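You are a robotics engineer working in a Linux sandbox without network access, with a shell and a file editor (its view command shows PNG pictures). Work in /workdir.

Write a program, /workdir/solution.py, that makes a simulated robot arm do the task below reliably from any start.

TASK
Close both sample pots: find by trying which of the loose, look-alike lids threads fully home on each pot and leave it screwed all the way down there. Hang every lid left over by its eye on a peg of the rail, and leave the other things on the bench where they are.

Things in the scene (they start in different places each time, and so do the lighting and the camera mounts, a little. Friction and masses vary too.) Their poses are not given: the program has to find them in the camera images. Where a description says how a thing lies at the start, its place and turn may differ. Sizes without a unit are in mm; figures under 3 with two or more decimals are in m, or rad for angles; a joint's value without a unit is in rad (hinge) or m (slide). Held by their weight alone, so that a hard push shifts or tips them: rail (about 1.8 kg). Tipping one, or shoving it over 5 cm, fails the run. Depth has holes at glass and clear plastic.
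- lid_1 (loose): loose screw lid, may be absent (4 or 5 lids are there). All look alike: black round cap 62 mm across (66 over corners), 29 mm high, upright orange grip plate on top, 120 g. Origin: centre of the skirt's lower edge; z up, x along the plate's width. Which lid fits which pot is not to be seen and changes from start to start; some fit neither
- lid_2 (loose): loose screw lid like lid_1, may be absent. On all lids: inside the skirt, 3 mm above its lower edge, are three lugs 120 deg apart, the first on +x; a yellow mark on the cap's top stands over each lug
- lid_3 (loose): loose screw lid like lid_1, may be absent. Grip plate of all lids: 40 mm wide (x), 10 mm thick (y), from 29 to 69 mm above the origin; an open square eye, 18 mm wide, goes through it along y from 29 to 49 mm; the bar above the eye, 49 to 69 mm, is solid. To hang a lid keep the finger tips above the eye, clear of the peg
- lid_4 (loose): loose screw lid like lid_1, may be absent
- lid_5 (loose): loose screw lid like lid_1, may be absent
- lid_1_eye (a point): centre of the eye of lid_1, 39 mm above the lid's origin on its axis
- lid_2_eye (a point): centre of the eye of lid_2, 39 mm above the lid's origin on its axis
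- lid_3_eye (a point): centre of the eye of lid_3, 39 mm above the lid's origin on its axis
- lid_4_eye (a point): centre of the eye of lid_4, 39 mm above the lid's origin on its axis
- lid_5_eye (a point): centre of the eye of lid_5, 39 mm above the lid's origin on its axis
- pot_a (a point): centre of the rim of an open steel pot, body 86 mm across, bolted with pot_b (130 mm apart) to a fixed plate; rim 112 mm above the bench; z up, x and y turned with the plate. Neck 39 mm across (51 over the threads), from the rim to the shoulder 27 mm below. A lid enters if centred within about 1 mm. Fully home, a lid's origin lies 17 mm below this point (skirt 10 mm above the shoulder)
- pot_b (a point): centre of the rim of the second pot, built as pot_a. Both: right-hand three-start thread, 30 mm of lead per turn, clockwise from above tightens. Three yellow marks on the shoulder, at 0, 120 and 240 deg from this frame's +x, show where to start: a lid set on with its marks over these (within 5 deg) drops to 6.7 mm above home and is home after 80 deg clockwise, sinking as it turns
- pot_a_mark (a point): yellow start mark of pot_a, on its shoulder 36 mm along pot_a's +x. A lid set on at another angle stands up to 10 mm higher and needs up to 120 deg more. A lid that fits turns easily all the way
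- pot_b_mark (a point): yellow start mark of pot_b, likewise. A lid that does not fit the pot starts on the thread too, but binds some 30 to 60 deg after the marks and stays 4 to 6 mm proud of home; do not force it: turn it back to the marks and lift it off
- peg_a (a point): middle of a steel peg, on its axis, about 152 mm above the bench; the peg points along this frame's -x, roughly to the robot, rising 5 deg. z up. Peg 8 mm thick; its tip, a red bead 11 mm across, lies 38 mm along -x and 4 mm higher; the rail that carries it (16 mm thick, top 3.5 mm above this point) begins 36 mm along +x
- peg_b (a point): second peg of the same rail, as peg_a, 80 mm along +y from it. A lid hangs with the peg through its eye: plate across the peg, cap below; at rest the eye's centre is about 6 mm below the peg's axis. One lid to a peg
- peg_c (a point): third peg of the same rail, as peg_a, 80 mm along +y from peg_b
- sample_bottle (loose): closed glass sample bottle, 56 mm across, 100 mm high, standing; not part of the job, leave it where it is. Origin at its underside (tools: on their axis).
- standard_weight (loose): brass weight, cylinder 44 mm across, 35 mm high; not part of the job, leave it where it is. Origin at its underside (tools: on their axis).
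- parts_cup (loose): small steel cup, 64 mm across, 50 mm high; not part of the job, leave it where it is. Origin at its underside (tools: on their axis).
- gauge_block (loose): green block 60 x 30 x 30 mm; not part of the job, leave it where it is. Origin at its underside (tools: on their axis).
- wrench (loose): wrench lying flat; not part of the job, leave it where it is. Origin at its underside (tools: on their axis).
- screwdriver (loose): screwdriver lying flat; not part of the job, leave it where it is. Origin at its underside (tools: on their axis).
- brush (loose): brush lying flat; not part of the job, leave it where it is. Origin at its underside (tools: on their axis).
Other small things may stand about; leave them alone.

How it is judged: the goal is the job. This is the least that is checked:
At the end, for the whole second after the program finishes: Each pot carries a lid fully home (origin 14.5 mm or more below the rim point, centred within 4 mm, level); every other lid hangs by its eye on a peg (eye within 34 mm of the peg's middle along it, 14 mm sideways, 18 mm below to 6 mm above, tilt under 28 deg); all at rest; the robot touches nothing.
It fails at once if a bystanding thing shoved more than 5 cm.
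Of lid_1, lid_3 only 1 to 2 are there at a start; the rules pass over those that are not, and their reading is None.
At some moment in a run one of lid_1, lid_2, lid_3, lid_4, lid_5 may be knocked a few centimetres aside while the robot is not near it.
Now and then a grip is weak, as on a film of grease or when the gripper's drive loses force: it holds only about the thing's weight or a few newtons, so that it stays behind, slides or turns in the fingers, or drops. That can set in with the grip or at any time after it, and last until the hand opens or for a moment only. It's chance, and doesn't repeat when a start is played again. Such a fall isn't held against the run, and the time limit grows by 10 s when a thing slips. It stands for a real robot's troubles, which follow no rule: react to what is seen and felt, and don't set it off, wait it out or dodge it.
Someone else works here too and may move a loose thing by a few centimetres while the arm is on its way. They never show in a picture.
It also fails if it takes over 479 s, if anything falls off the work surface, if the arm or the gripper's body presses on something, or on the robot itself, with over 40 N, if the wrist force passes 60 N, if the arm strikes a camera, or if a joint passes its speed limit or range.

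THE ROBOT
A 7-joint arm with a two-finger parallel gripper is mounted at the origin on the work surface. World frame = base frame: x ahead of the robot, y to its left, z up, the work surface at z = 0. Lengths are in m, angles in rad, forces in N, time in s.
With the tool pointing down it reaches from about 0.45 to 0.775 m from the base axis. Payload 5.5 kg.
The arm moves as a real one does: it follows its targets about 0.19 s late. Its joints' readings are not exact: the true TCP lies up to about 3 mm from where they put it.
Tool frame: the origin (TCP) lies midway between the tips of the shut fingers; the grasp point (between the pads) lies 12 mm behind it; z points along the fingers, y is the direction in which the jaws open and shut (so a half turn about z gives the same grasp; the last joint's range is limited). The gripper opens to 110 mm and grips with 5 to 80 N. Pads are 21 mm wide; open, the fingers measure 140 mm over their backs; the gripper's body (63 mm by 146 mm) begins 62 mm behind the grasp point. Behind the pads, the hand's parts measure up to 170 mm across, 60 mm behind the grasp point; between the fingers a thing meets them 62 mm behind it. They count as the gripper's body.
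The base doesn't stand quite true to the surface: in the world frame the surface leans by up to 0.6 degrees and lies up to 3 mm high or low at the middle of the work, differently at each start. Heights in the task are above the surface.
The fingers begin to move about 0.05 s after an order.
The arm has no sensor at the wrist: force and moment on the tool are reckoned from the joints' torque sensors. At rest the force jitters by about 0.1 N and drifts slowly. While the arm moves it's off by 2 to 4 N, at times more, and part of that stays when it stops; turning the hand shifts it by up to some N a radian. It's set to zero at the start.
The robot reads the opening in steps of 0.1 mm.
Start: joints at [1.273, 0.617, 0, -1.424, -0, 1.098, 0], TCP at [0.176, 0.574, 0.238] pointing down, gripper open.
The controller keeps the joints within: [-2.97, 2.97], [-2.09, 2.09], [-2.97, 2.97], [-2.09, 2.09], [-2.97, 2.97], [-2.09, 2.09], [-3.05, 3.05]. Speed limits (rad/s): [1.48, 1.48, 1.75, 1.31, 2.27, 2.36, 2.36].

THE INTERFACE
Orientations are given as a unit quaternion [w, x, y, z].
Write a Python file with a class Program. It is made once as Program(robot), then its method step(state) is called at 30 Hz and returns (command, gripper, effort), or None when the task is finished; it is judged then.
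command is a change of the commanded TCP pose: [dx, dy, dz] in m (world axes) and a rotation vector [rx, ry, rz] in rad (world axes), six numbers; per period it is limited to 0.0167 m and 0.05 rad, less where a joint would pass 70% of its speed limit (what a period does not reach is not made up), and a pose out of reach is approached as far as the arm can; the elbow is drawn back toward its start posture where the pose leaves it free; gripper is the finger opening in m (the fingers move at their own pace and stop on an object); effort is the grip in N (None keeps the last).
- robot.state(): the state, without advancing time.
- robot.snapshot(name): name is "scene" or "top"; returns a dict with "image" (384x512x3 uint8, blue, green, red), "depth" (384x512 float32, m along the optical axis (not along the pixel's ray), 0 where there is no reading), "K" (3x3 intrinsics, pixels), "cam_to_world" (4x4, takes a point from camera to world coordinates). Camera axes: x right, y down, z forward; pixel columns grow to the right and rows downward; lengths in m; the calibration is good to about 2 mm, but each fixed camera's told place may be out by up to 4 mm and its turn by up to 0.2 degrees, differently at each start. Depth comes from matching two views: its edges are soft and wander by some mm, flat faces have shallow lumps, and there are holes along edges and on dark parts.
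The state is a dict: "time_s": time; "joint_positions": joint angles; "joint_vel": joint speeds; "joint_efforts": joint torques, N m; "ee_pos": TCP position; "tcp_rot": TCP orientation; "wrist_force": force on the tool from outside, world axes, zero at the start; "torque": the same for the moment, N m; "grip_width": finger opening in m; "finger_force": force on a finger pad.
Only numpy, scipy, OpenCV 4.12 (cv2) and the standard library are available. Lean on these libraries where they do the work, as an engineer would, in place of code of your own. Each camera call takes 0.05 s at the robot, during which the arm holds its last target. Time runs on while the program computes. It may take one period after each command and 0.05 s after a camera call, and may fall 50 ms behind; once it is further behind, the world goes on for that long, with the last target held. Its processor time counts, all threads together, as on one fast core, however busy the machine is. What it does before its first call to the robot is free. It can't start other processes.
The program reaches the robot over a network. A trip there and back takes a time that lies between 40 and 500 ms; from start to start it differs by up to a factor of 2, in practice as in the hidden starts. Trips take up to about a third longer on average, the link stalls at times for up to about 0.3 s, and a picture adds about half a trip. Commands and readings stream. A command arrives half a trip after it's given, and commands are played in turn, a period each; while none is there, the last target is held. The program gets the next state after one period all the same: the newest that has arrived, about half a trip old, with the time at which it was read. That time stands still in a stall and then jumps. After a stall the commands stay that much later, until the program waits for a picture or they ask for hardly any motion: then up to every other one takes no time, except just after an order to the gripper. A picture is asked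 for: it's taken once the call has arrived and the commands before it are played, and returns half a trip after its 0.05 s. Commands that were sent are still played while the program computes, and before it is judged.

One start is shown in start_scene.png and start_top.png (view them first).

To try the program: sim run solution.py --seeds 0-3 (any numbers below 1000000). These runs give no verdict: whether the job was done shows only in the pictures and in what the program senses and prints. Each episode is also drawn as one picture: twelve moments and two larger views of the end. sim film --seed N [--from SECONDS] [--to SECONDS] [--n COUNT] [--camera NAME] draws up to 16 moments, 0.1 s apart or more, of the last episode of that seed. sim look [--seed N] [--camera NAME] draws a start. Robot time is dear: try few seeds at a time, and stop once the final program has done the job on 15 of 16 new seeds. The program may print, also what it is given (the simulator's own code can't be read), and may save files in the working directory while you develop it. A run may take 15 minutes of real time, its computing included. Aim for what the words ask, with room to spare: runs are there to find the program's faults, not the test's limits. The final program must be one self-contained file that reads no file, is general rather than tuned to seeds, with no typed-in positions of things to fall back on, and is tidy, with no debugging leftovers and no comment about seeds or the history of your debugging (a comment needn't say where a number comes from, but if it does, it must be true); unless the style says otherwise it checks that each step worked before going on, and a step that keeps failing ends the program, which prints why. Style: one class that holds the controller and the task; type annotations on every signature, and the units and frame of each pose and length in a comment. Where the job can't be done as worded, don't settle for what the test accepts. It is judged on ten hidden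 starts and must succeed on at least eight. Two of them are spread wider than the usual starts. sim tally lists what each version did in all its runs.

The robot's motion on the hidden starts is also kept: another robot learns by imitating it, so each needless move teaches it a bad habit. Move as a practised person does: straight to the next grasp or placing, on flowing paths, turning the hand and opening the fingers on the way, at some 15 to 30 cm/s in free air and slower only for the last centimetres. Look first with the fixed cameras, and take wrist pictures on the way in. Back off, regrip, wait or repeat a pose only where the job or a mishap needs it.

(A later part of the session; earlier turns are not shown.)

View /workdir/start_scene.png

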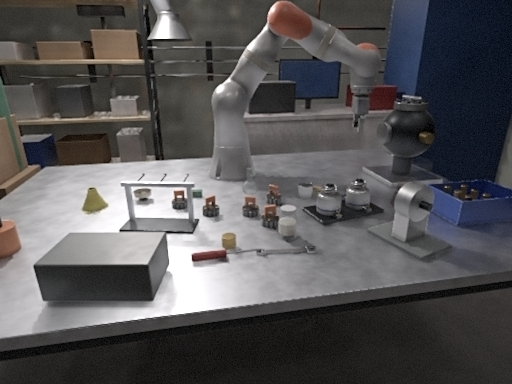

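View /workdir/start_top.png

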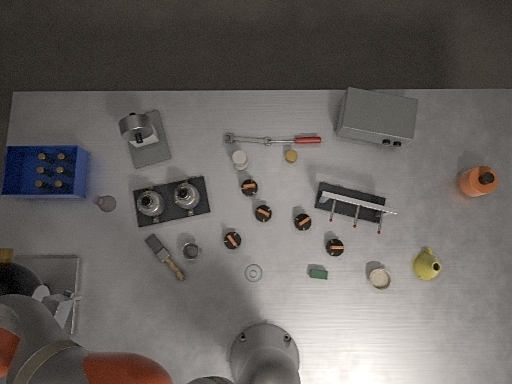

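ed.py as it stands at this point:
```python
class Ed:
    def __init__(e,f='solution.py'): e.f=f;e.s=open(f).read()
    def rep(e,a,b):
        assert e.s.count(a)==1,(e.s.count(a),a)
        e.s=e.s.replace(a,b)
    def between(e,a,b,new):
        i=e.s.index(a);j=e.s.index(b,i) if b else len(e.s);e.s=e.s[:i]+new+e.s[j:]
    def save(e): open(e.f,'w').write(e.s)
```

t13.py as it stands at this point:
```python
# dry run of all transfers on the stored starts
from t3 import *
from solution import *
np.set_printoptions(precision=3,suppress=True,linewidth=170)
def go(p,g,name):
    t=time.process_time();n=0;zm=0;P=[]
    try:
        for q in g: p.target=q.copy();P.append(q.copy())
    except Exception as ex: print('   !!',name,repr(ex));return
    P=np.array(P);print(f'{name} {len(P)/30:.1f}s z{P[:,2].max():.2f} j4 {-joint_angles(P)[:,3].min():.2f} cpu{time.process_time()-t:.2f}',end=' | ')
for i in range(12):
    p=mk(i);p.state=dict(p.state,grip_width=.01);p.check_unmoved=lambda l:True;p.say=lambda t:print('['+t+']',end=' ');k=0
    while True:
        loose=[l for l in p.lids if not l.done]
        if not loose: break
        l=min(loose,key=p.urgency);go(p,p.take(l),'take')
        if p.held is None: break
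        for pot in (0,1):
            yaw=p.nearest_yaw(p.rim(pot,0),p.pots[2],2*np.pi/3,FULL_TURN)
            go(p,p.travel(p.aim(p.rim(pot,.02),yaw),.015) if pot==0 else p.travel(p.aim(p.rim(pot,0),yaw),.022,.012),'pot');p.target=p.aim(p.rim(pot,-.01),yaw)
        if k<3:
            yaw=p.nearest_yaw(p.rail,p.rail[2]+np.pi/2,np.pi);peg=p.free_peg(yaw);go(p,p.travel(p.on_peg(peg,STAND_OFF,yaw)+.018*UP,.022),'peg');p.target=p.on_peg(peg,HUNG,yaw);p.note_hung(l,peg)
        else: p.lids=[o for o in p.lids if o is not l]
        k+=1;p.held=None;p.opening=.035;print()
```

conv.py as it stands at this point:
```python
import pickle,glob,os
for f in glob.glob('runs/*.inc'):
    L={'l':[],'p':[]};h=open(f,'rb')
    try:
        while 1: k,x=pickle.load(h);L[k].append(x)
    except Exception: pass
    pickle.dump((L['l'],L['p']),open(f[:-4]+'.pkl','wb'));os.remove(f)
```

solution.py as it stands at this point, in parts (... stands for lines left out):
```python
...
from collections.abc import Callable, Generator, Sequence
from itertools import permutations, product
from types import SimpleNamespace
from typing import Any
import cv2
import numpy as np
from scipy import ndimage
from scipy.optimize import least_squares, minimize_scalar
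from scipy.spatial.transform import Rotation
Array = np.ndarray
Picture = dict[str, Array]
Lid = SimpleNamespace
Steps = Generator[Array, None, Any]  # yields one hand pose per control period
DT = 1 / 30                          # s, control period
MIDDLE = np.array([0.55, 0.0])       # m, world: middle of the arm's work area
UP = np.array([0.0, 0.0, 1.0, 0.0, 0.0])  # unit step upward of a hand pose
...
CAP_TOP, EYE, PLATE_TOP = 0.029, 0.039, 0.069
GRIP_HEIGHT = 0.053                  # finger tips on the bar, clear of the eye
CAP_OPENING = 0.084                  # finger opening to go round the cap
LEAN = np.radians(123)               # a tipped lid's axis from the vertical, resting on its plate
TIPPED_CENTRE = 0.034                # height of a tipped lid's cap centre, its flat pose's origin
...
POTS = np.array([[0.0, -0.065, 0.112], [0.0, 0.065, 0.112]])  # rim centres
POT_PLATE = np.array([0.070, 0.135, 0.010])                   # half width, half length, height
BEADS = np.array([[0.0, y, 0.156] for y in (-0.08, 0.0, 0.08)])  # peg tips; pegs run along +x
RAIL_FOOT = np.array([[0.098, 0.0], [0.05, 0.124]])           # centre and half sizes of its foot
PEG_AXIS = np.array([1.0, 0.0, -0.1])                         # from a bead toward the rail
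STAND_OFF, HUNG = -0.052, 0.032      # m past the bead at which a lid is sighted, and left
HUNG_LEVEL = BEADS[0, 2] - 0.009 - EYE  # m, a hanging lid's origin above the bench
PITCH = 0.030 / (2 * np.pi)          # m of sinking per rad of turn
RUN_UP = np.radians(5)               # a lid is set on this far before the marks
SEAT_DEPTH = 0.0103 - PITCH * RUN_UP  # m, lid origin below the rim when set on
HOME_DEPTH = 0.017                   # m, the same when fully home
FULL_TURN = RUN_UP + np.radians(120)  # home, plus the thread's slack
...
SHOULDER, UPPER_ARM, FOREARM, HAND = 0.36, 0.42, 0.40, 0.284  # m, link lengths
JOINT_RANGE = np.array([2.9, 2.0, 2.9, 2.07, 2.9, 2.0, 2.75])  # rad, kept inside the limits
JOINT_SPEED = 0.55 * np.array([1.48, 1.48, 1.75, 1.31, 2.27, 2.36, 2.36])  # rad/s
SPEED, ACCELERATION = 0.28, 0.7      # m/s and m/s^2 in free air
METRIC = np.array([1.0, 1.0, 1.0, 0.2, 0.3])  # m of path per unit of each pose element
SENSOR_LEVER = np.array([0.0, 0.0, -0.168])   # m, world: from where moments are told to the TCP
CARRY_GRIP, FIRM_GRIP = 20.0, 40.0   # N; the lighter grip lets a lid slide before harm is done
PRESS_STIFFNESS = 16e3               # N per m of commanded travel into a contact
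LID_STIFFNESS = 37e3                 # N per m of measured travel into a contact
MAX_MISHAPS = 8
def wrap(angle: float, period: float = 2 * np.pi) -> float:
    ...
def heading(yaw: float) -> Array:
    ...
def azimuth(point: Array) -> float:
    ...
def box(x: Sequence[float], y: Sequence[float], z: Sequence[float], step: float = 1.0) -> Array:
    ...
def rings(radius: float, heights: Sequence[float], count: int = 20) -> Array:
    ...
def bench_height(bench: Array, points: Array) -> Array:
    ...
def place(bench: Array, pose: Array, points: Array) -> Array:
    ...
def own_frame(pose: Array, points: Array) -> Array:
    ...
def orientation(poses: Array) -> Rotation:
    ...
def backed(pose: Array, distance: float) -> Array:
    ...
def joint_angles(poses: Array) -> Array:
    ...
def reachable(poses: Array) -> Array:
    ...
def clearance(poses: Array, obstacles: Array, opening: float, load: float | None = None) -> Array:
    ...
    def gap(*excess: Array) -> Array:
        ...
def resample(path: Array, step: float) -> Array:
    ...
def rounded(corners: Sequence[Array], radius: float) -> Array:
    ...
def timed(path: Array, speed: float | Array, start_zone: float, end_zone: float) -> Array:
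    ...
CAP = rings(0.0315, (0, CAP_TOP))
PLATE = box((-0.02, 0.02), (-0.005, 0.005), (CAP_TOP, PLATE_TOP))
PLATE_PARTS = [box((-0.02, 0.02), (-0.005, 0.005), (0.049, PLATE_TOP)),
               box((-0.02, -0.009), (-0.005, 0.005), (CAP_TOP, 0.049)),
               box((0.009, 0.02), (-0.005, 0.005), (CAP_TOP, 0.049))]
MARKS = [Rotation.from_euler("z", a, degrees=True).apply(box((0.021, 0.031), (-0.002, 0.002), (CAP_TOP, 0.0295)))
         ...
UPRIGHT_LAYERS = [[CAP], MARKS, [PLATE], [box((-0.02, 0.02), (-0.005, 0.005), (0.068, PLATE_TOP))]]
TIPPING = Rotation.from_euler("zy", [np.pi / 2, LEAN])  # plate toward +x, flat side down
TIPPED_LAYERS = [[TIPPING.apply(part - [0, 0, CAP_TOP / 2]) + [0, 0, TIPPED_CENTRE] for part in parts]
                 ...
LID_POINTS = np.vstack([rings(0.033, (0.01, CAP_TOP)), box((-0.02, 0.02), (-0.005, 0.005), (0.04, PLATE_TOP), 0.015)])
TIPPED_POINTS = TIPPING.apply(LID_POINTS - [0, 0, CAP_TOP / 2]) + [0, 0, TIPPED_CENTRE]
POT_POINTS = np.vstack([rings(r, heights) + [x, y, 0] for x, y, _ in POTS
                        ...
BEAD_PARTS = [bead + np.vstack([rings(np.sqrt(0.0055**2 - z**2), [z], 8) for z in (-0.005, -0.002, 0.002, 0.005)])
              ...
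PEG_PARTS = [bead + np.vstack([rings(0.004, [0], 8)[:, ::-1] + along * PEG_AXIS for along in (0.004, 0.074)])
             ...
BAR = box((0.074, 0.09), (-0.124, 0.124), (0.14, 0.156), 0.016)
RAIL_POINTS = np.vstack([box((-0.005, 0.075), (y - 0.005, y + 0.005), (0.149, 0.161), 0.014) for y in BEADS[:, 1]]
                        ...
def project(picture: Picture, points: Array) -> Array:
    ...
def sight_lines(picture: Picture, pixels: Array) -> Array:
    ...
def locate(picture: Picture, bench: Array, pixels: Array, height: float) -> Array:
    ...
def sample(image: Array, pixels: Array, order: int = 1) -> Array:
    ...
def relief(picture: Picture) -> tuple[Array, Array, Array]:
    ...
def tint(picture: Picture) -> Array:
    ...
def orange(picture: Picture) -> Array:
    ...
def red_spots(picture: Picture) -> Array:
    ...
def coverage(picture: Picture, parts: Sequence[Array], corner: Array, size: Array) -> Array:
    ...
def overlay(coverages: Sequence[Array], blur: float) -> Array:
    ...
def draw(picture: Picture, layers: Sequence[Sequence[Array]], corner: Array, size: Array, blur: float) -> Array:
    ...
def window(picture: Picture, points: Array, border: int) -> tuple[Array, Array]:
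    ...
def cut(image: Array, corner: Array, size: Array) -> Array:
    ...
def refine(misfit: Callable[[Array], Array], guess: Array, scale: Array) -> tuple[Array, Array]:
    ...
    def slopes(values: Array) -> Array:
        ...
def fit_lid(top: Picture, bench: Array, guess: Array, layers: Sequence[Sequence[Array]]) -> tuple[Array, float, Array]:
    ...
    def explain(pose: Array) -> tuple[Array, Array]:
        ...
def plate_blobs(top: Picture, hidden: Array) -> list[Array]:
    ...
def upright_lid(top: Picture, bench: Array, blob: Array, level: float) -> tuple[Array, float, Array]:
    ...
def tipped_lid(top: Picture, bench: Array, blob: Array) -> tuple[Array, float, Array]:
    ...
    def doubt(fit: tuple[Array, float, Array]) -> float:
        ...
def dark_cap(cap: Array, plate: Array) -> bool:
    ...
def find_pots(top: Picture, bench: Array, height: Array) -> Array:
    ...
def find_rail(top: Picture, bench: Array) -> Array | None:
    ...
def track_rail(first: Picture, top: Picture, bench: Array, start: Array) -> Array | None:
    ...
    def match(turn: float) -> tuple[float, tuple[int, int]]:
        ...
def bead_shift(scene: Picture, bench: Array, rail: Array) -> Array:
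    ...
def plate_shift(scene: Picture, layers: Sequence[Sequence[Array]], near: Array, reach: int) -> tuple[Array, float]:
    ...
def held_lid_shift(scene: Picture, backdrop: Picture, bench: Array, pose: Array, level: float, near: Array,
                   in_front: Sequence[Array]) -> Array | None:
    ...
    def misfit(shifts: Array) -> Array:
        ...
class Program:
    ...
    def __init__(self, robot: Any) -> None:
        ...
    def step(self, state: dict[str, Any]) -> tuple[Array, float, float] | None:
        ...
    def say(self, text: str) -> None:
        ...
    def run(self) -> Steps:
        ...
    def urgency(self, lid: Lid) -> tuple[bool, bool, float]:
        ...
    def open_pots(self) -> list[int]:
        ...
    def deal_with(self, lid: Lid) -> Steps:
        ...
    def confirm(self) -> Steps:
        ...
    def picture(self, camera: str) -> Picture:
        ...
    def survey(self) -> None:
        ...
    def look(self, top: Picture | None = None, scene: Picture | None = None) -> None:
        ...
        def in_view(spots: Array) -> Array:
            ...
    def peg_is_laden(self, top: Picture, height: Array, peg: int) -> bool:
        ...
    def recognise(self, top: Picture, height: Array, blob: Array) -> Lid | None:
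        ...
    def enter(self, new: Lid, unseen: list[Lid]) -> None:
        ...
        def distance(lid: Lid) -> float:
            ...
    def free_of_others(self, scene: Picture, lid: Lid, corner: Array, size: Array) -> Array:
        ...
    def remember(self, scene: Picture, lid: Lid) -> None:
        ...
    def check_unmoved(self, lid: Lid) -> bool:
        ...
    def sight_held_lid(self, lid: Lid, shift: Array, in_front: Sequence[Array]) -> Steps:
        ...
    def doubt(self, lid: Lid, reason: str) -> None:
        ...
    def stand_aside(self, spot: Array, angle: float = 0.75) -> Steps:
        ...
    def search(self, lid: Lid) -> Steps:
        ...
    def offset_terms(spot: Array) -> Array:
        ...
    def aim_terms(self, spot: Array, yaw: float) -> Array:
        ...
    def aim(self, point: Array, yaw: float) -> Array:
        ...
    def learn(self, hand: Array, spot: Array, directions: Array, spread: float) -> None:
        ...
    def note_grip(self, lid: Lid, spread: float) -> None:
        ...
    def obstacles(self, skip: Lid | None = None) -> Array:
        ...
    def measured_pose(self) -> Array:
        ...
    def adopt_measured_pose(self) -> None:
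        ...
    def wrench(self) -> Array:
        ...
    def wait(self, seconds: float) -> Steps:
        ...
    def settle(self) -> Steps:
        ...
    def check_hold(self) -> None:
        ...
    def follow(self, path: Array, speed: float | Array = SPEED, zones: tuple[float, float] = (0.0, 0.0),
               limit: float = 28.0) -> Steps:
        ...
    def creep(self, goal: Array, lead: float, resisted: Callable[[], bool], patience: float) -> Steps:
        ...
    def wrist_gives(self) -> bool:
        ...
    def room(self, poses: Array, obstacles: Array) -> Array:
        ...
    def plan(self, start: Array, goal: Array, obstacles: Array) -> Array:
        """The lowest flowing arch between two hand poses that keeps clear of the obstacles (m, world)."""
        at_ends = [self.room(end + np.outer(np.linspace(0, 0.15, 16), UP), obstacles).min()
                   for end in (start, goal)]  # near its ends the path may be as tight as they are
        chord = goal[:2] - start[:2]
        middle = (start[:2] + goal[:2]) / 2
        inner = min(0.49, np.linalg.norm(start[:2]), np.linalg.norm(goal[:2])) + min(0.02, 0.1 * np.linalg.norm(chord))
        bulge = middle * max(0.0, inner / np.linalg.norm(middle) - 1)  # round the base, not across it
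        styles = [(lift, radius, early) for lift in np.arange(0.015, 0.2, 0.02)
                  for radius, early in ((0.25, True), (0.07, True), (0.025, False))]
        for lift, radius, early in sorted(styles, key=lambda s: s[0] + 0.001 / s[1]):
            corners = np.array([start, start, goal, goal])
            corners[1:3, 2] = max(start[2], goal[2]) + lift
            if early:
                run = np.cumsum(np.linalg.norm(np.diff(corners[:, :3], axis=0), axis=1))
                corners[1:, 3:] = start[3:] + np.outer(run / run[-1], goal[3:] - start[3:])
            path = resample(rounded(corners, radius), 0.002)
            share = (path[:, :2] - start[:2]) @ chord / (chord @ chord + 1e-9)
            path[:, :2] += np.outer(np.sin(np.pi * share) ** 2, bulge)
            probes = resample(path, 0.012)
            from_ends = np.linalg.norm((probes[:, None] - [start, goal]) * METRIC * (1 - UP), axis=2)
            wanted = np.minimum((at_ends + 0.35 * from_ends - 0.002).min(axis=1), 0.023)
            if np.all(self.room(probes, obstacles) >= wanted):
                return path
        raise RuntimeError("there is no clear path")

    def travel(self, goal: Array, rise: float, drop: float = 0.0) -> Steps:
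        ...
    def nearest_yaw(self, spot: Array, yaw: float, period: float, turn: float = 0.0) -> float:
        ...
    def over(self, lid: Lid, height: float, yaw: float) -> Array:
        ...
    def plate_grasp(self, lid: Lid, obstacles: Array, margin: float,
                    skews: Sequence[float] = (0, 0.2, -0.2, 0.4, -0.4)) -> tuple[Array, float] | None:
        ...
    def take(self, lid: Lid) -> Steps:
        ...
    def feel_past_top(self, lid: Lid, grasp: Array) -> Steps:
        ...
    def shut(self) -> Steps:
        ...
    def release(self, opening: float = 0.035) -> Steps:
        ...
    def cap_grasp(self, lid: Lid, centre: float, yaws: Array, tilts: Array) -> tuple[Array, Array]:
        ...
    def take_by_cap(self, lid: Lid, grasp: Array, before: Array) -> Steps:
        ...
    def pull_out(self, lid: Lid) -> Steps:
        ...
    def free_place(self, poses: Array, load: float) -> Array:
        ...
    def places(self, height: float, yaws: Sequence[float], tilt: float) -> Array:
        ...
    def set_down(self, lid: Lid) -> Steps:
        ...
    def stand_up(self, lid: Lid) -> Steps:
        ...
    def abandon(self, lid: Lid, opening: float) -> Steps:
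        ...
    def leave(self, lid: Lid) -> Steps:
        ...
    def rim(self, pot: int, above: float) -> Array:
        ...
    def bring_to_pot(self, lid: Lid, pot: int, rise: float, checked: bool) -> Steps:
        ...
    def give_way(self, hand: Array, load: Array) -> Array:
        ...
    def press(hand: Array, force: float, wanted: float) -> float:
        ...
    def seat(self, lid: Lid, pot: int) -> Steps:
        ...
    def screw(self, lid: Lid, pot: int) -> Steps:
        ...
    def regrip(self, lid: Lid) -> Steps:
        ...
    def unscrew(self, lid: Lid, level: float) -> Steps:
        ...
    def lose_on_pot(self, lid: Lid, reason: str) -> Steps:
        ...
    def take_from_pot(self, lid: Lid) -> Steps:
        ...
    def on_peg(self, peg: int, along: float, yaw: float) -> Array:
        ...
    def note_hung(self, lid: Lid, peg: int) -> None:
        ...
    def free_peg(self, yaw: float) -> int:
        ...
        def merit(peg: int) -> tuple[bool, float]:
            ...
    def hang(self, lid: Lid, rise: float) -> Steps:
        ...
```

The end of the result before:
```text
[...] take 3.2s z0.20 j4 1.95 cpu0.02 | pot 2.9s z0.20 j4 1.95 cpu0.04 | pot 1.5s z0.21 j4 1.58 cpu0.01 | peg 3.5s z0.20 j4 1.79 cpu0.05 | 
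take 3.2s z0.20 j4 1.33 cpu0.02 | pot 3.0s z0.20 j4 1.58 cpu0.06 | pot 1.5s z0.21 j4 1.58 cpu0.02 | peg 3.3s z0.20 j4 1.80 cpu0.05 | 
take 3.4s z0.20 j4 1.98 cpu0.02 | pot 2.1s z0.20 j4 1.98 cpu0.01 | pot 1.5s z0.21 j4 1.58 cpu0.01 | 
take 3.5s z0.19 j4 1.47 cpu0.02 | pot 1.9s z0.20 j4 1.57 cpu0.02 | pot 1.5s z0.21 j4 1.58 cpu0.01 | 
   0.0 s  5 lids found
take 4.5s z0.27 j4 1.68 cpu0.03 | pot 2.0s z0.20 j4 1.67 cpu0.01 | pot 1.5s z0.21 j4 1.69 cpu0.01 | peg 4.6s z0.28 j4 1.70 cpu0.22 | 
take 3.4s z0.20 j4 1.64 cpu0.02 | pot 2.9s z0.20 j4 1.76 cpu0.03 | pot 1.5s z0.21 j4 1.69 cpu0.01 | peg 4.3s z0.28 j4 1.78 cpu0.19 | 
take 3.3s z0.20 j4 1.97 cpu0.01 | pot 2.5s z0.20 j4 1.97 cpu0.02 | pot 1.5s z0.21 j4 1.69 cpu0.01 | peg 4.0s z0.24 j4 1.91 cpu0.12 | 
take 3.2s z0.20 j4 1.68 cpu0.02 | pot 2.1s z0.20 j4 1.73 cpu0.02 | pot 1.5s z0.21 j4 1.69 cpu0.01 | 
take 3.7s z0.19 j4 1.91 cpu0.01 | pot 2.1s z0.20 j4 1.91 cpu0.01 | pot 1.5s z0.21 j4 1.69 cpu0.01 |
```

```bash
cd /workdir && cat > p5.py <<'E'
from ed import Ed
e=Ed()
e.between('''        bulge = middle * max(''','''        raise RuntimeError("there is no clear path")''','''        outward = heading(azimuth(middle))
        bulge = max(0.0, inner - np.linalg.norm(middle))  # round the base, not across it
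        styles = [(lift, radius, swerve) for lift in np.arange(0.015, 0.2, 0.02)
                  for radius, swerve in ((0.25, 0.0), (0.25, 0.04), (0.07, 0.0), (0.07, 0.04), (0.025, 0.0))]
        for lift, radius, swerve in sorted(styles, key=lambda s: s[0] + 0.001 / s[1] + s[2] / 2):
            corners = np.array([start, start, goal, goal])
            corners[1:3, 2] = max(start[2], goal[2]) + lift
            if radius > 0.03:  # turn the hand all along the way, not just at the top
                run = np.cumsum(np.linalg.norm(np.diff(corners[:, :3], axis=0), axis=1))
                corners[1:, 3:] = start[3:] + np.outer(run / run[-1], goal[3:] - start[3:])
            path = resample(rounded(corners, radius), 0.002)
            share = (path[:, :2] - start[:2]) @ chord / (chord @ chord + 1e-9)
            path[:, :2] += np.outer(np.sin(np.pi * share) ** 2, bulge * outward)
            path[:, :2] -= np.outer(np.sin(np.pi * share), swerve * np.linalg.norm(chord) / 0.6 * outward)
            probes = resample(path, 0.012)
            from_ends = np.linalg.norm((probes[:, None] - [start, goal]) * METRIC * (1 - UP), axis=2)
            wanted = np.minimum((at_ends + 0.35 * from_ends - 0.002).min(axis=1), 0.023)
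            if (all(np.all(self.room(probes[i::4], obstacles) >= wanted[i::4]) for i in range(min(4, len(probes))))
                    and (swerve == 0 or reachable(probes).all())):
                return path
''')
e.save()
E
python3 p5.py; python3 t13.py | cut -c1-175
```

```text
   0.0 s  4 lids found
take 4.1s z0.27 j4 1.94 cpu0.03 | pot 1.8s z0.20 j4 1.94 cpu0.02 | pot 1.5s z0.22 j4 1.51 cpu0.02 | peg 4.1s z0.26 j4 1.86 cpu0.19 | 
take 3.9s z0.20 j4 1.67 cpu0.03 | pot 2.7s z0.20 j4 1.67 cpu0.03 | pot 1.5s z0.22 j4 1.51 cpu0.02 | peg 3.9s z0.26 j4 1.86 cpu0.17 | 
take 3.3s z0.20 j4 2.01 cpu0.01 | pot 2.2s z0.20 j4 2.01 cpu0.01 | pot 1.5s z0.22 j4 1.51 cpu0.01 | peg 3.7s z0.24 j4 1.81 cpu0.08 | 
take 3.6s z0.20 j4 1.66 cpu0.02 | pot 1.8s z0.20 j4 1.66 cpu0.01 | pot 1.5s z0.22 j4 1.51 cpu0.01 | 
   0.0 s  4 lids found
take 4.5s z0.27 j4 1.68 cpu0.03 | pot 1.6s z0.20 j4 1.61 cpu0.01 | pot 1.5s z0.21 j4 1.50 cpu0.01 | peg 3.6s z0.20 j4 1.83 cpu0.03 | 
take 3.2s z0.20 j4 2.01 cpu0.01 | pot 2.7s z0.20 j4 2.01 cpu0.02 | pot 1.5s z0.21 j4 1.50 cpu0.01 | peg 3.4s z0.20 j4 1.84 cpu0.03 | 
take 3.1s z0.20 j4 1.92 cpu0.01 | pot 2.2s z0.20 j4 1.92 cpu0.01 | pot 1.5s z0.21 j4 1.50 cpu0.02 | peg 3.0s z0.20 j4 1.83 cpu0.03 | 
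[pulling a lid out of a tight place] take 9.3s z0.20 j4 2.02 cpu0.57 | pot 3.0s z0.20 j4 1.73 cpu0.03 | pot 1.5s z0.21 j4 1.50 cpu0.02 | 
   0.0 s  4 lids found
take 5.0s z0.27 j4 1.88 cpu0.05 | pot 2.9s z0.20 j4 1.88 cpu0.03 | pot 1.5s z0.22 j4 1.60 cpu0.02 | peg 4.6s z0.28 j4 1.71 cpu0.14 | 
take 3.5s z0.20 j4 1.34 cpu0.03 | pot 2.9s z0.20 j4 1.62 cpu0.06 | pot 1.5s z0.22 j4 1.60 cpu0.02 | peg 4.3s z0.28 j4 1.79 cpu0.15 | 
take 3.2s z0.20 j4 1.77 cpu0.02 | pot 2.7s z0.20 j4 1.77 cpu0.03 | pot 1.5s z0.22 j4 1.60 cpu0.01 | peg 4.0s z0.24 j4 1.94 cpu0.08 | 
take 3.7s z0.20 j4 1.72 cpu0.03 | pot 2.0s z0.20 j4 1.58 cpu0.02 | pot 1.5s z0.22 j4 1.60 cpu0.02 | 
   0.0 s  5 lids found
take 4.4s z0.27 j4 1.87 cpu0.03 | pot 1.6s z0.20 j4 1.87 cpu0.01 | pot 1.5s z0.21 j4 1.47 cpu0.02 | peg 2.9s z0.20 j4 1.62 cpu0.04 | 
take 2.9s z0.20 j4 1.59 cpu0.02 | pot 2.1s z0.20 j4 1.59 cpu0.02 | pot 1.5s z0.21 j4 1.47 cpu0.02 | peg 3.4s z0.20 j4 1.83 cpu0.06 | 
take 3.4s z0.20 j4 1.90 cpu0.03 | pot 2.4s z0.20 j4 1.90 cpu0.03 | pot 1.5s z0.21 j4 1.47 cpu0.02 | peg 3.2s z0.20 j4 1.78 cpu0.06 | 
take 3.6s z0.20 j4 1.24 cpu0.03 | pot 1.7s z0.20 j4 1.46 cpu0.01 | pot 1.5s z0.21 j4 1.47 cpu0.02 | 
[pulling a lid out of a tight place] take 10.5s z0.19 j4 2.00 cpu0.60 | pot 2.8s z0.20 j4 1.68 cpu0.04 | pot 1.5s z0.21 j4 1.47 cpu0.02 | 
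   0.0 s  4 lids found
take 4.6s z0.27 j4 1.90 cpu0.03 | pot 2.0s z0.20 j4 1.90 cpu0.01 | pot 1.6s z0.21 j4 1.53 cpu0.02 | peg 4.2s z0.26 j4 1.88 cpu0.12 | 
take 3.3s z0.20 j4 1.76 cpu0.02 | pot 2.5s z0.20 j4 1.76 cpu0.02 | pot 1.6s z0.21 j4 1.53 cpu0.02 | peg 3.8s z0.24 j4 1.93 cpu0.09 | 
take 3.1s z0.20 j4 1.71 cpu0.02 | pot 2.8s z0.20 j4 1.53 cpu0.04 | pot 1.6s z0.21 j4 1.53 cpu0.02 | peg 3.9s z0.26 j4 1.91 cpu0.10 | 
[pulling a lid out of a tight place] take 10.0s z0.20 j4 2.02 cpu0.49 | pot 5.1s z0.28 j4 1.78 cpu0.17 | pot 1.6s z0.21 j4 1.53 cpu0.02 | 
   0.0 s  4 lids found
take 4.3s z0.27 j4 1.91 cpu0.03 | pot 2.1s z0.20 j4 1.91 cpu0.01 | pot 1.5s z0.21 j4 1.66 cpu0.01 | peg 4.2s z0.22 j4 1.92 cpu0.07 | 
take 4.1s z0.20 j4 1.94 cpu0.02 | pot 3.3s z0.20 j4 1.94 cpu0.03 | pot 1.5s z0.21 j4 1.66 cpu0.01 | peg 3.9s z0.22 j4 1.93 cpu0.06 | 
take 4.1s z0.20 j4 1.91 cpu0.02 | pot 2.0s z0.20 j4 1.91 cpu0.01 | pot 1.5s z0.21 j4 1.66 cpu0.01 | peg 3.6s z0.20 j4 1.97 cpu0.05 | 
take 3.9s z0.20 j4 1.70 cpu0.03 | pot 1.8s z0.20 j4 1.65 cpu0.01 | pot 1.5s z0.21 j4 1.66 cpu0.01 | 
   0.0 s  4 lids found
take 4.7s z0.27 j4 1.93 cpu0.02 | pot 1.8s z0.20 j4 1.93 cpu0.01 | pot 1.5s z0.21 j4 1.45 cpu0.01 | peg 2.9s z0.20 j4 1.59 cpu0.03 | 
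take 2.9s z0.20 j4 1.70 cpu0.01 | pot 2.2s z0.20 j4 1.70 cpu0.02 | pot 1.5s z0.21 j4 1.45 cpu0.02 | peg 2.6s z0.20 j4 1.54 cpu0.03 | 
take 3.3s z0.20 j4 1.96 cpu0.01 | pot 2.7s z0.20 j4 1.96 cpu0.02 | pot 1.5s z0.21 j4 1.45 cpu0.01 | peg 2.5s z0.20 j4 1.47 cpu0.02 | 
[pulling a lid out of a tight place] take 8.7s z0.20 j4 1.60 cpu0.23 | pot 1.8s z0.20 j4 1.54 cpu0.01 | pot 1.5s z0.21 j4 1.45 cpu0.02 | 
   0.0 s  4 lids found
take 4.8s z0.27 j4 1.70 cpu0.02 | pot 2.6s z0.20 j4 1.66 cpu0.02 | pot 1.5s z0.22 j4 1.55 cpu0.01 | peg 4.1s z0.26 j4 1.85 cpu0.08 | 
take 3.8s z0.20 j4 1.94 cpu0.02 | pot 2.0s z0.20 j4 1.94 cpu0.01 | pot 1.5s z0.22 j4 1.55 cpu0.01 | peg 3.8s z0.26 j4 1.85 cpu0.08 | 
take 3.7s z0.20 j4 1.38 cpu0.02 | pot 2.5s z0.20 j4 1.54 cpu0.03 | pot 1.5s z0.22 j4 1.55 cpu0.02 | peg 3.6s z0.24 j4 1.77 cpu0.08 | 
[pulling a lid out of a tight place] take 9.4s z0.20 j4 2.07 cpu0.21 | pot 3.4s z0.20 j4 1.82 cpu0.05 | pot 1.5s z0.22 j4 1.55 cpu0.02 | 
   0.0 s  4 lids found
take 4.5s z0.27 j4 2.00 cpu0.03 | pot 1.9s z0.20 j4 2.00 cpu0.01 | pot 1.5s z0.21 j4 1.22 cpu0.02 | peg 3.6s z0.20 j4 1.82 cpu0.08 | 
take 3.5s z0.20 j4 1.67 cpu0.02 | pot 2.0s z0.20 j4 1.67 cpu0.02 | pot 1.5s z0.21 j4 1.22 cpu0.02 | peg 3.3s z0.20 j4 1.80 cpu0.07 | 
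take 3.4s z0.20 j4 1.32 cpu0.03 | pot 1.8s z0.20 j4 1.29 cpu0.02 | pot 1.5s z0.21 j4 1.22 cpu0.02 | peg 3.1s z0.20 j4 1.77 cpu0.06 | 
take 3.2s z0.20 j4 1.88 cpu0.02 | pot 2.0s z0.20 j4 1.88 cpu0.01 | pot 1.5s z0.21 j4 1.22 cpu0.01 | 
   0.0 s  4 lids found
take 4.4s z0.27 j4 1.92 cpu0.03 | pot 1.7s z0.20 j4 1.92 cpu0.02 | pot 1.5s z0.21 j4 1.39 cpu0.02 | peg 3.1s z0.20 j4 1.82 cpu0.05 | 
take 3.5s z0.20 j4 1.86 cpu0.03 | pot 2.0s z0.20 j4 1.86 cpu0.02 | pot 1.5s z0.21 j4 1.39 cpu0.02 | peg 2.9s z0.20 j4 1.78 cpu0.05 | 
take 3.5s z0.20 j4 1.57 cpu0.03 | pot 1.6s z0.20 j4 1.57 cpu0.02 | pot 1.5s z0.21 j4 1.39 cpu0.02 | peg 2.6s z0.20 j4 1.72 cpu0.04 | 
[pulling a lid out of a tight place] take 8.0s z0.20 j4 1.60 cpu0.29 | pot 1.7s z0.20 j4 1.51 cpu0.01 | pot 1.5s z0.21 j4 1.39 cpu0.02 | 
   0.0 s  5 lids found
take 4.3s z0.27 j4 1.97 cpu0.03 | pot 1.6s z0.20 j4 1.97 cpu0.01 | pot 1.5s z0.21 j4 1.58 cpu0.01 | peg 3.8s z0.20 j4 1.77 cpu0.04 | 
take 3.2s z0.20 j4 1.95 cpu0.02 | pot 2.9s z0.20 j4 1.95 cpu0.03 | pot 1.5s z0.21 j4 1.58 cpu0.02 | peg 3.5s z0.20 j4 1.79 cpu0.03 | 
take 3.2s z0.20 j4 1.33 cpu0.02 | pot 3.0s z0.20 j4 1.58 cpu0.03 | pot 1.5s z0.21 j4 1.58 cpu0.01 | peg 3.3s z0.20 j4 1.80 cpu0.02 | 
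take 3.4s z0.20 j4 1.98 cpu0.01 | pot 2.1s z0.20 j4 1.98 cpu0.01 | pot 1.5s z0.21 j4 1.58 cpu0.01 | 
take 3.5s z0.19 j4 1.47 cpu0.01 | pot 1.9s z0.20 j4 1.57 cpu0.01 | pot 1.5s z0.21 j4 1.58 cpu0.01 | 
   0.0 s  5 lids found
take 4.5s z0.27 j4 1.68 cpu0.04 | pot 2.0s z0.20 j4 1.67 cpu0.02 | pot 1.5s z0.21 j4 1.69 cpu0.01 | peg 4.4s z0.26 j4 1.87 cpu0.11 | 
take 3.4s z0.20 j4 1.64 cpu0.02 | pot 2.9s z0.20 j4 1.76 cpu0.03 | pot 1.5s z0.21 j4 1.69 cpu0.02 | peg 4.1s z0.26 j4 1.90 cpu0.10 | 
take 3.3s z0.20 j4 1.97 cpu0.02 | pot 2.5s z0.20 j4 1.97 cpu0.02 | pot 1.5s z0.21 j4 1.69 cpu0.01 | peg 4.0s z0.24 j4 1.91 cpu0.06 | 
take 3.2s z0.20 j4 1.68 cpu0.01 | pot 2.1s z0.20 j4 1.73 cpu0.01 | pot 1.5s z0.21 j4 1.69 cpu0.01 | 
take 3.7s z0.19 j4 1.91 cpu0.01 | pot 2.1s z0.20 j4 1.91 cpu0.01 | pot 1.5s z0.21 j4 1.69 cpu0.01 |
```

```bash
cd /workdir && time sim run dev.py --seeds 4,7,8,9 2>&1 | grep -v -e "lag rise" -e "laden"; python3 conv.py
```

```text
seed 4: ran (105.18 s, 1.61 s of it while the program computed)
  peaks (forces smoothed over 0.04 s; joint_speed as a share of its limit): {'wrist_N': 24.58, 'joint_speed': 0.53}
  printed:
    log r38267
       1.0 s  4 lids found
       5.9 s     unmoved True 0.99 n 79
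      10.2 s     sight [-0.9 -1.8] grip_error 0.0
      15.7 s     seated in 5.1 moved [  0.1   0.  -11.6] errors [ 0.8 -0.   0.3 -0.1 -0.3] seat_error -0.2 grip_error 0.0
      20.3 s     turned 124 sunk 7.1 dxy [ 0.2 -1.6] F [ 2.6 -0.   8.5] width 10.2
      20.3 s  pot 0 is closed
      24.3 s     unmoved True 1.00 n 64
      30.3 s     sight [ 2.6 -1.6] grip_error 0.0
      35.2 s     seated in 4.5 moved [ 0.1  0.1 -9.7] errors [ 0.2 -1.1  0.9 -0.4  0.8] seat_error -0.2 grip_error 0.2
      36.8 s     turned 33 sunk 1.7 dxy [-0.3 -0.1] F [-1.5 -2.9 22.1] width 9.9
      38.1 s  the lid does not fit pot 1
      43.5 s     sight [3.1 2.1] grip_error 0.2
      47.4 s  the lid hangs on peg 0
      51.4 s     unmoved True 0.97 n 73
      56.8 s     sight [ 2.9 -1. ] grip_error 0.0
      61.8 s     seated in 4.6 moved [  0.1   0.  -10.1] errors [ 0.5 -1.1 -0.3  0.7  0.7] seat_error -0.2 grip_error -0.3
      63.4 s     turned 33 sunk 1.5 dxy [-0.3 -0. ] F [-5.8 -2.8 22.5] width 9.9
      64.7 s  the lid does not fit pot 1
      69.5 s     sight [3.9 1.9] grip_error -0.3
      73.5 s  the lid hangs on peg 1
      74.4 s  pulling a lid out of a tight place
      77.9 s     unmoved True 0.97 n 32
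      91.8 s     sight [ 1.  -1.4] grip_error 0.0
      96.7 s     seated in 4.5 moved [ 0.1  0.1 -9.6] errors [ 0.6 -1.2 -0.1  0.9  0.6] seat_error -0.2 grip_error 0.2
     101.3 s     turned 124 sunk 7.4 dxy [-1.   0.4] F [-0.9  4.2  2.8] width 10.0
     101.3 s  pot 1 is closed
     103.7 s  done: both pots are closed and the other lids hang on the rail
seed 7: ran (108.52 s, 1.42 s of it while the program computed)
  peaks (forces smoothed over 0.04 s; joint_speed as a share of its limit): {'wrist_N': 31.39, 'joint_speed': 0.52}; upsets: ['lid_2 knocked at 51.7 s']
  printed:
    log r14310
       0.7 s  4 lids found
       5.3 s     unmoved True 0.99 n 69
       8.9 s     sight [-1.7 -5.5] grip_error 0.0
      18.2 s  mishap: the lid does not go onto the pot
      20.3 s  mishap: the hand ran into something
      20.3 s  mishap: the hand ran into something
      27.0 s     unmoved True 1.00 n 102
      31.0 s     sight [ 0.2 -0.9] grip_error 0.0
      35.3 s     seated in 3.9 moved [  0.1   0.  -11.3] errors [ 0.   1.1  0.3 -0.1  0.1] seat_error 0.1 grip_error 0.0
      36.6 s     turned 28 sunk 1.2 dxy [0.1 0.1] F [-5.7 -4.1 25.6] width 9.7
      37.8 s  the lid does not fit pot 0
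      44.4 s     seated in 3.9 moved [-0.2  0.6 -9.9] errors [-0.1  1.2  0.6 -0.2 -0.1] seat_error 0.1 grip_error 0.0
      49.2 s     turned 124 sunk 7.0 dxy [0.  0.1] F [ 0.6 -2.2  8.1] width 10.0
      49.2 s  pot 1 is closed
      52.5 s     unmoved True 0.99 n 73
      55.9 s     sight [ 0.3 -0.7] grip_error 0.0
      60.0 s     seated in 3.6 moved [ 0.1  0.  -9.9] errors [-0.1  1.1  0.9 -0.1 -0. ] seat_error 0.1 grip_error -0.0
      61.3 s     turned 29 sunk 1.2 dxy [0.  0.1] F [-5.6 -4.6 24.7] width 9.7
      62.5 s  the lid does not fit pot 0
      67.3 s     sight [1.4 0.1] grip_error -0.0
      70.5 s  the lid hangs on peg 0
      74.4 s     unmoved True 0.99 n 137
      78.4 s     sight [-1.3  0.1] grip_error 0.0
      83.2 s     seated in 4.4 moved [  0.    0.  -13.1] errors [-0.2  1.1  0.9 -0.5 -0.3] seat_error 0.1 grip_error -3.2
      87.5 s     turned 122 sunk 8.6 dxy [-0.  -0.4] F [-2.7 -2.3  2.4] width 10.6
      87.5 s  pot 0 is closed
      88.3 s  pulling a lid out of a tight place
      91.9 s     unmoved False 0.98 n 0
     101.6 s     sight [1.4 0.3] grip_error 0.0
     104.9 s  the lid hangs on peg 1
     107.1 s  done: both pots are closed and the other lids hang on the rail
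seed 8: ran (114.13 s, 1.48 s of it while the program computed)
  peaks (forces smoothed over 0.04 s; joint_speed as a share of its limit): {'wrist_N': 26.77, 'joint_speed': 0.55}; upsets: ['lid_2 was moved 16 mm at 5.5 s', 'lid_5 knocked at 17.2 s']
  printed:
    log r91027
       1.2 s  4 lids found
       6.0 s     unmoved True 0.99 n 57
      10.2 s     sight [-4.2  0.6] grip_error 0.0
      16.0 s     seated in 5.4 moved [ -0.4  -0.1 -11.6] errors [ 2.   2.2  0.2  0.3 -0.4] seat_error -0.2 grip_error 0.0
      17.6 s     turned 31 sunk 1.5 dxy [0.4 0.1] F [-4.  -2.4 20.4] width 9.7
      18.9 s  the lid does not fit pot 0
      25.5 s     seated in 5.0 moved [ 0.   0.1 -9.7] errors [ 2.1  2.2  0.3  0.3 -0.5] seat_error -0.2 grip_error 0.2
      27.3 s     turned 29 sunk 1.3 dxy [0.2 0.2] F [-5.8 -1.9 21.1] width 9.7
      28.5 s  the lid does not fit pot 1
      33.2 s     sight [0.3 3.3] grip_error 0.2
      37.3 s  the lid hangs on peg 0
      38.2 s  a lid is 70 mm from where it was
      38.2 s  a lid is 16 mm from where it was
      43.0 s     unmoved True 0.99 n 90
      47.2 s     sight [ 0.7 -0.8] grip_error 0.0
      52.2 s     seated in 4.7 moved [ 0.  -0.  -9.4] errors [ 2.1  2.2 -0.   0.2  0.2] seat_error -0.2 grip_error 0.4
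      54.0 s     turned 34 sunk 1.6 dxy [ 0.1 -0.1] F [-2.9 -1.4 19.1] width 9.7
      55.3 s  the lid does not fit pot 0
      61.6 s     seated in 4.8 moved [-0.1  0.2 -9.6] errors [2.1 2.1 0.2 0.2 0.1] seat_error -0.2 grip_error 0.7
      66.1 s     turned 116 sunk 7.2 dxy [-1.1 -2. ] F [-8.4 21.3  6. ] width 10.6
      66.1 s  pot 1 is closed
      70.1 s     unmoved True 0.99 n 98
      75.6 s     sight [-4.4  0.4] grip_error 0.0
      80.9 s     seated in 4.8 moved [-0.1  2.3 -9.5] errors [ 2.6  2.9 -1.8  1.8 -1.8] seat_error -0.2 grip_error 0.4
      82.6 s     turned 31 sunk 1.5 dxy [ 1.2 -0.4] F [-3.  -1.  18.8] width 9.7
      83.9 s  the lid does not fit pot 0
      87.9 s     sight [-0.9  2.2] grip_error 0.4
      92.3 s  the lid hangs on peg 1
      96.2 s     unmoved True 0.99 n 91
     100.2 s     sight [ 0.8 -0.1] grip_error 0.0
     105.3 s     seated in 4.7 moved [ 0.6  0.3 -9.5] errors [ 2.8  3.  -1.9  1.8 -0. ] seat_error -0.2 grip_error 0.3
     109.8 s     turned 118 sunk 7.2 dxy [-0.7 -2.4] F [-7.8 20.4  6.4] width 10.6
     109.8 s  pot 0 is closed
     110.3 s  mishap: the hand ran into something
     112.6 s  done: both pots are closed and the other lids hang on the rail
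seed 9: ran (156.11 s, 4.33 s of it while the program computed)
  peaks (forces smoothed over 0.04 s; joint_speed as a share of its limit): {'wrist_N': 39.18, 'joint_speed': 0.55}; upsets: ['lid_1 was moved 22 mm at 5.5 s', 'lid_5 knocked at 43.3 s']
  printed:
    log r84274
       1.1 s  4 lids found
       5.8 s     unmoved True 1.00 n 85
       9.6 s     sight [-0.9 -5.2] grip_error 0.0
      15.6 s     seated in 5.6 moved [ -2.2   0.1 -11.5] errors [-0.8  0.   0.4  1.1 -0.1] seat_error -0.1 grip_error 0.0
      17.4 s     turned 37 sunk 2.1 dxy [-0.  -0.7] F [ -4.6 -10.9  25.3] width 9.7
      18.8 s  the lid does not fit pot 0
      25.1 s     seated in 4.8 moved [ -0.6  -0.2 -10.1] errors [-1.2  0.2  0.4  1.4  0.3] seat_error -0.1 grip_error -0.2
      29.8 s     turned 124 sunk 7.3 dxy [-3.1  0.4] F [-7.  -8.5  7.5] width 10.2
      29.8 s  pot 1 is closed
      30.7 s  a lid is 22 mm from where it was
      35.2 s     unmoved True 0.99 n 105
      39.8 s     sight [-2.7 -5.4] grip_error 0.0
      44.9 s     seated in 4.8 moved [-0.6 -0.3 -9.8] errors [-2.5  1.8 -0.6  1.4 -0.6] seat_error -0.1 grip_error 0.1
      49.6 s     turned 124 sunk 7.2 dxy [ 1.8 -0.6] F [-17.9  -5.4   9.7] width 10.3
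      49.6 s  pot 0 is closed
      50.4 s  a lid is 70 mm from where it was
      54.7 s     unmoved True 0.97 n 95
      59.8 s     sight [ 1.2 -7.9] grip_error 0.0
      61.8 s  the eye missed the peg
      65.5 s  the rail has shifted
      68.6 s  mishap: the lid sits badly in the hand
      75.5 s  a lid is 11 mm from where it was
      80.4 s     unmoved True 0.95 n 140
      84.5 s  mishap: the lid sits badly in the hand
      96.5 s     unmoved True 0.96 n 137
     101.5 s     sight [ 3.6 -7. ] grip_error 0.0
     103.9 s  the eye missed the peg
     107.7 s  the rail has shifted
     110.8 s     sight [ 3.6 -8.1] grip_error 0.0
     112.5 s  the eye missed the peg
     116.8 s  the rail has shifted
     120.4 s     sight [ 3.5 -8.9] grip_error 0.0
     124.3 s  the lid hangs on peg 0
     128.1 s     unmoved True 0.98 n 169
     132.9 s     sight [-0.3 -6.4] grip_error 0.0
     135.7 s  the eye missed the peg
     143.1 s     sight [ 0.  -8.1] grip_error 0.0
     144.8 s  the eye missed the peg
     148.8 s  a lid is 111 mm from where it was
     153.9 s     sight [-3.1  1.8] grip_error 0.0
     154.0 s  mishap: the hand ran into something
     154.1 s  mishap: the hand ran into something
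     154.1 s  mishap: the hand ran into something
     154.2 s  mishap: the hand ran into something
     154.3 s  mishap: the hand ran into something
     154.3 s  mishap: the hand ran into something
     154.4 s  mishap: the hand ran into something
     154.4 s  giving up: steps keep failing, the last: the hand ran into something
seed 4 drawn, picture: /workdir/pics/film_35_4.png
seed 7 drawn, picture: /workdir/pics/film_35_7.png
seed 8 drawn, picture: /workdir/pics/film_35_8.png
seed 9 drawn, picture: /workdir/pics/film_35_9.png
4 run

real	7m13.628s
user	0m0.049s
sys	0m0.018s
```

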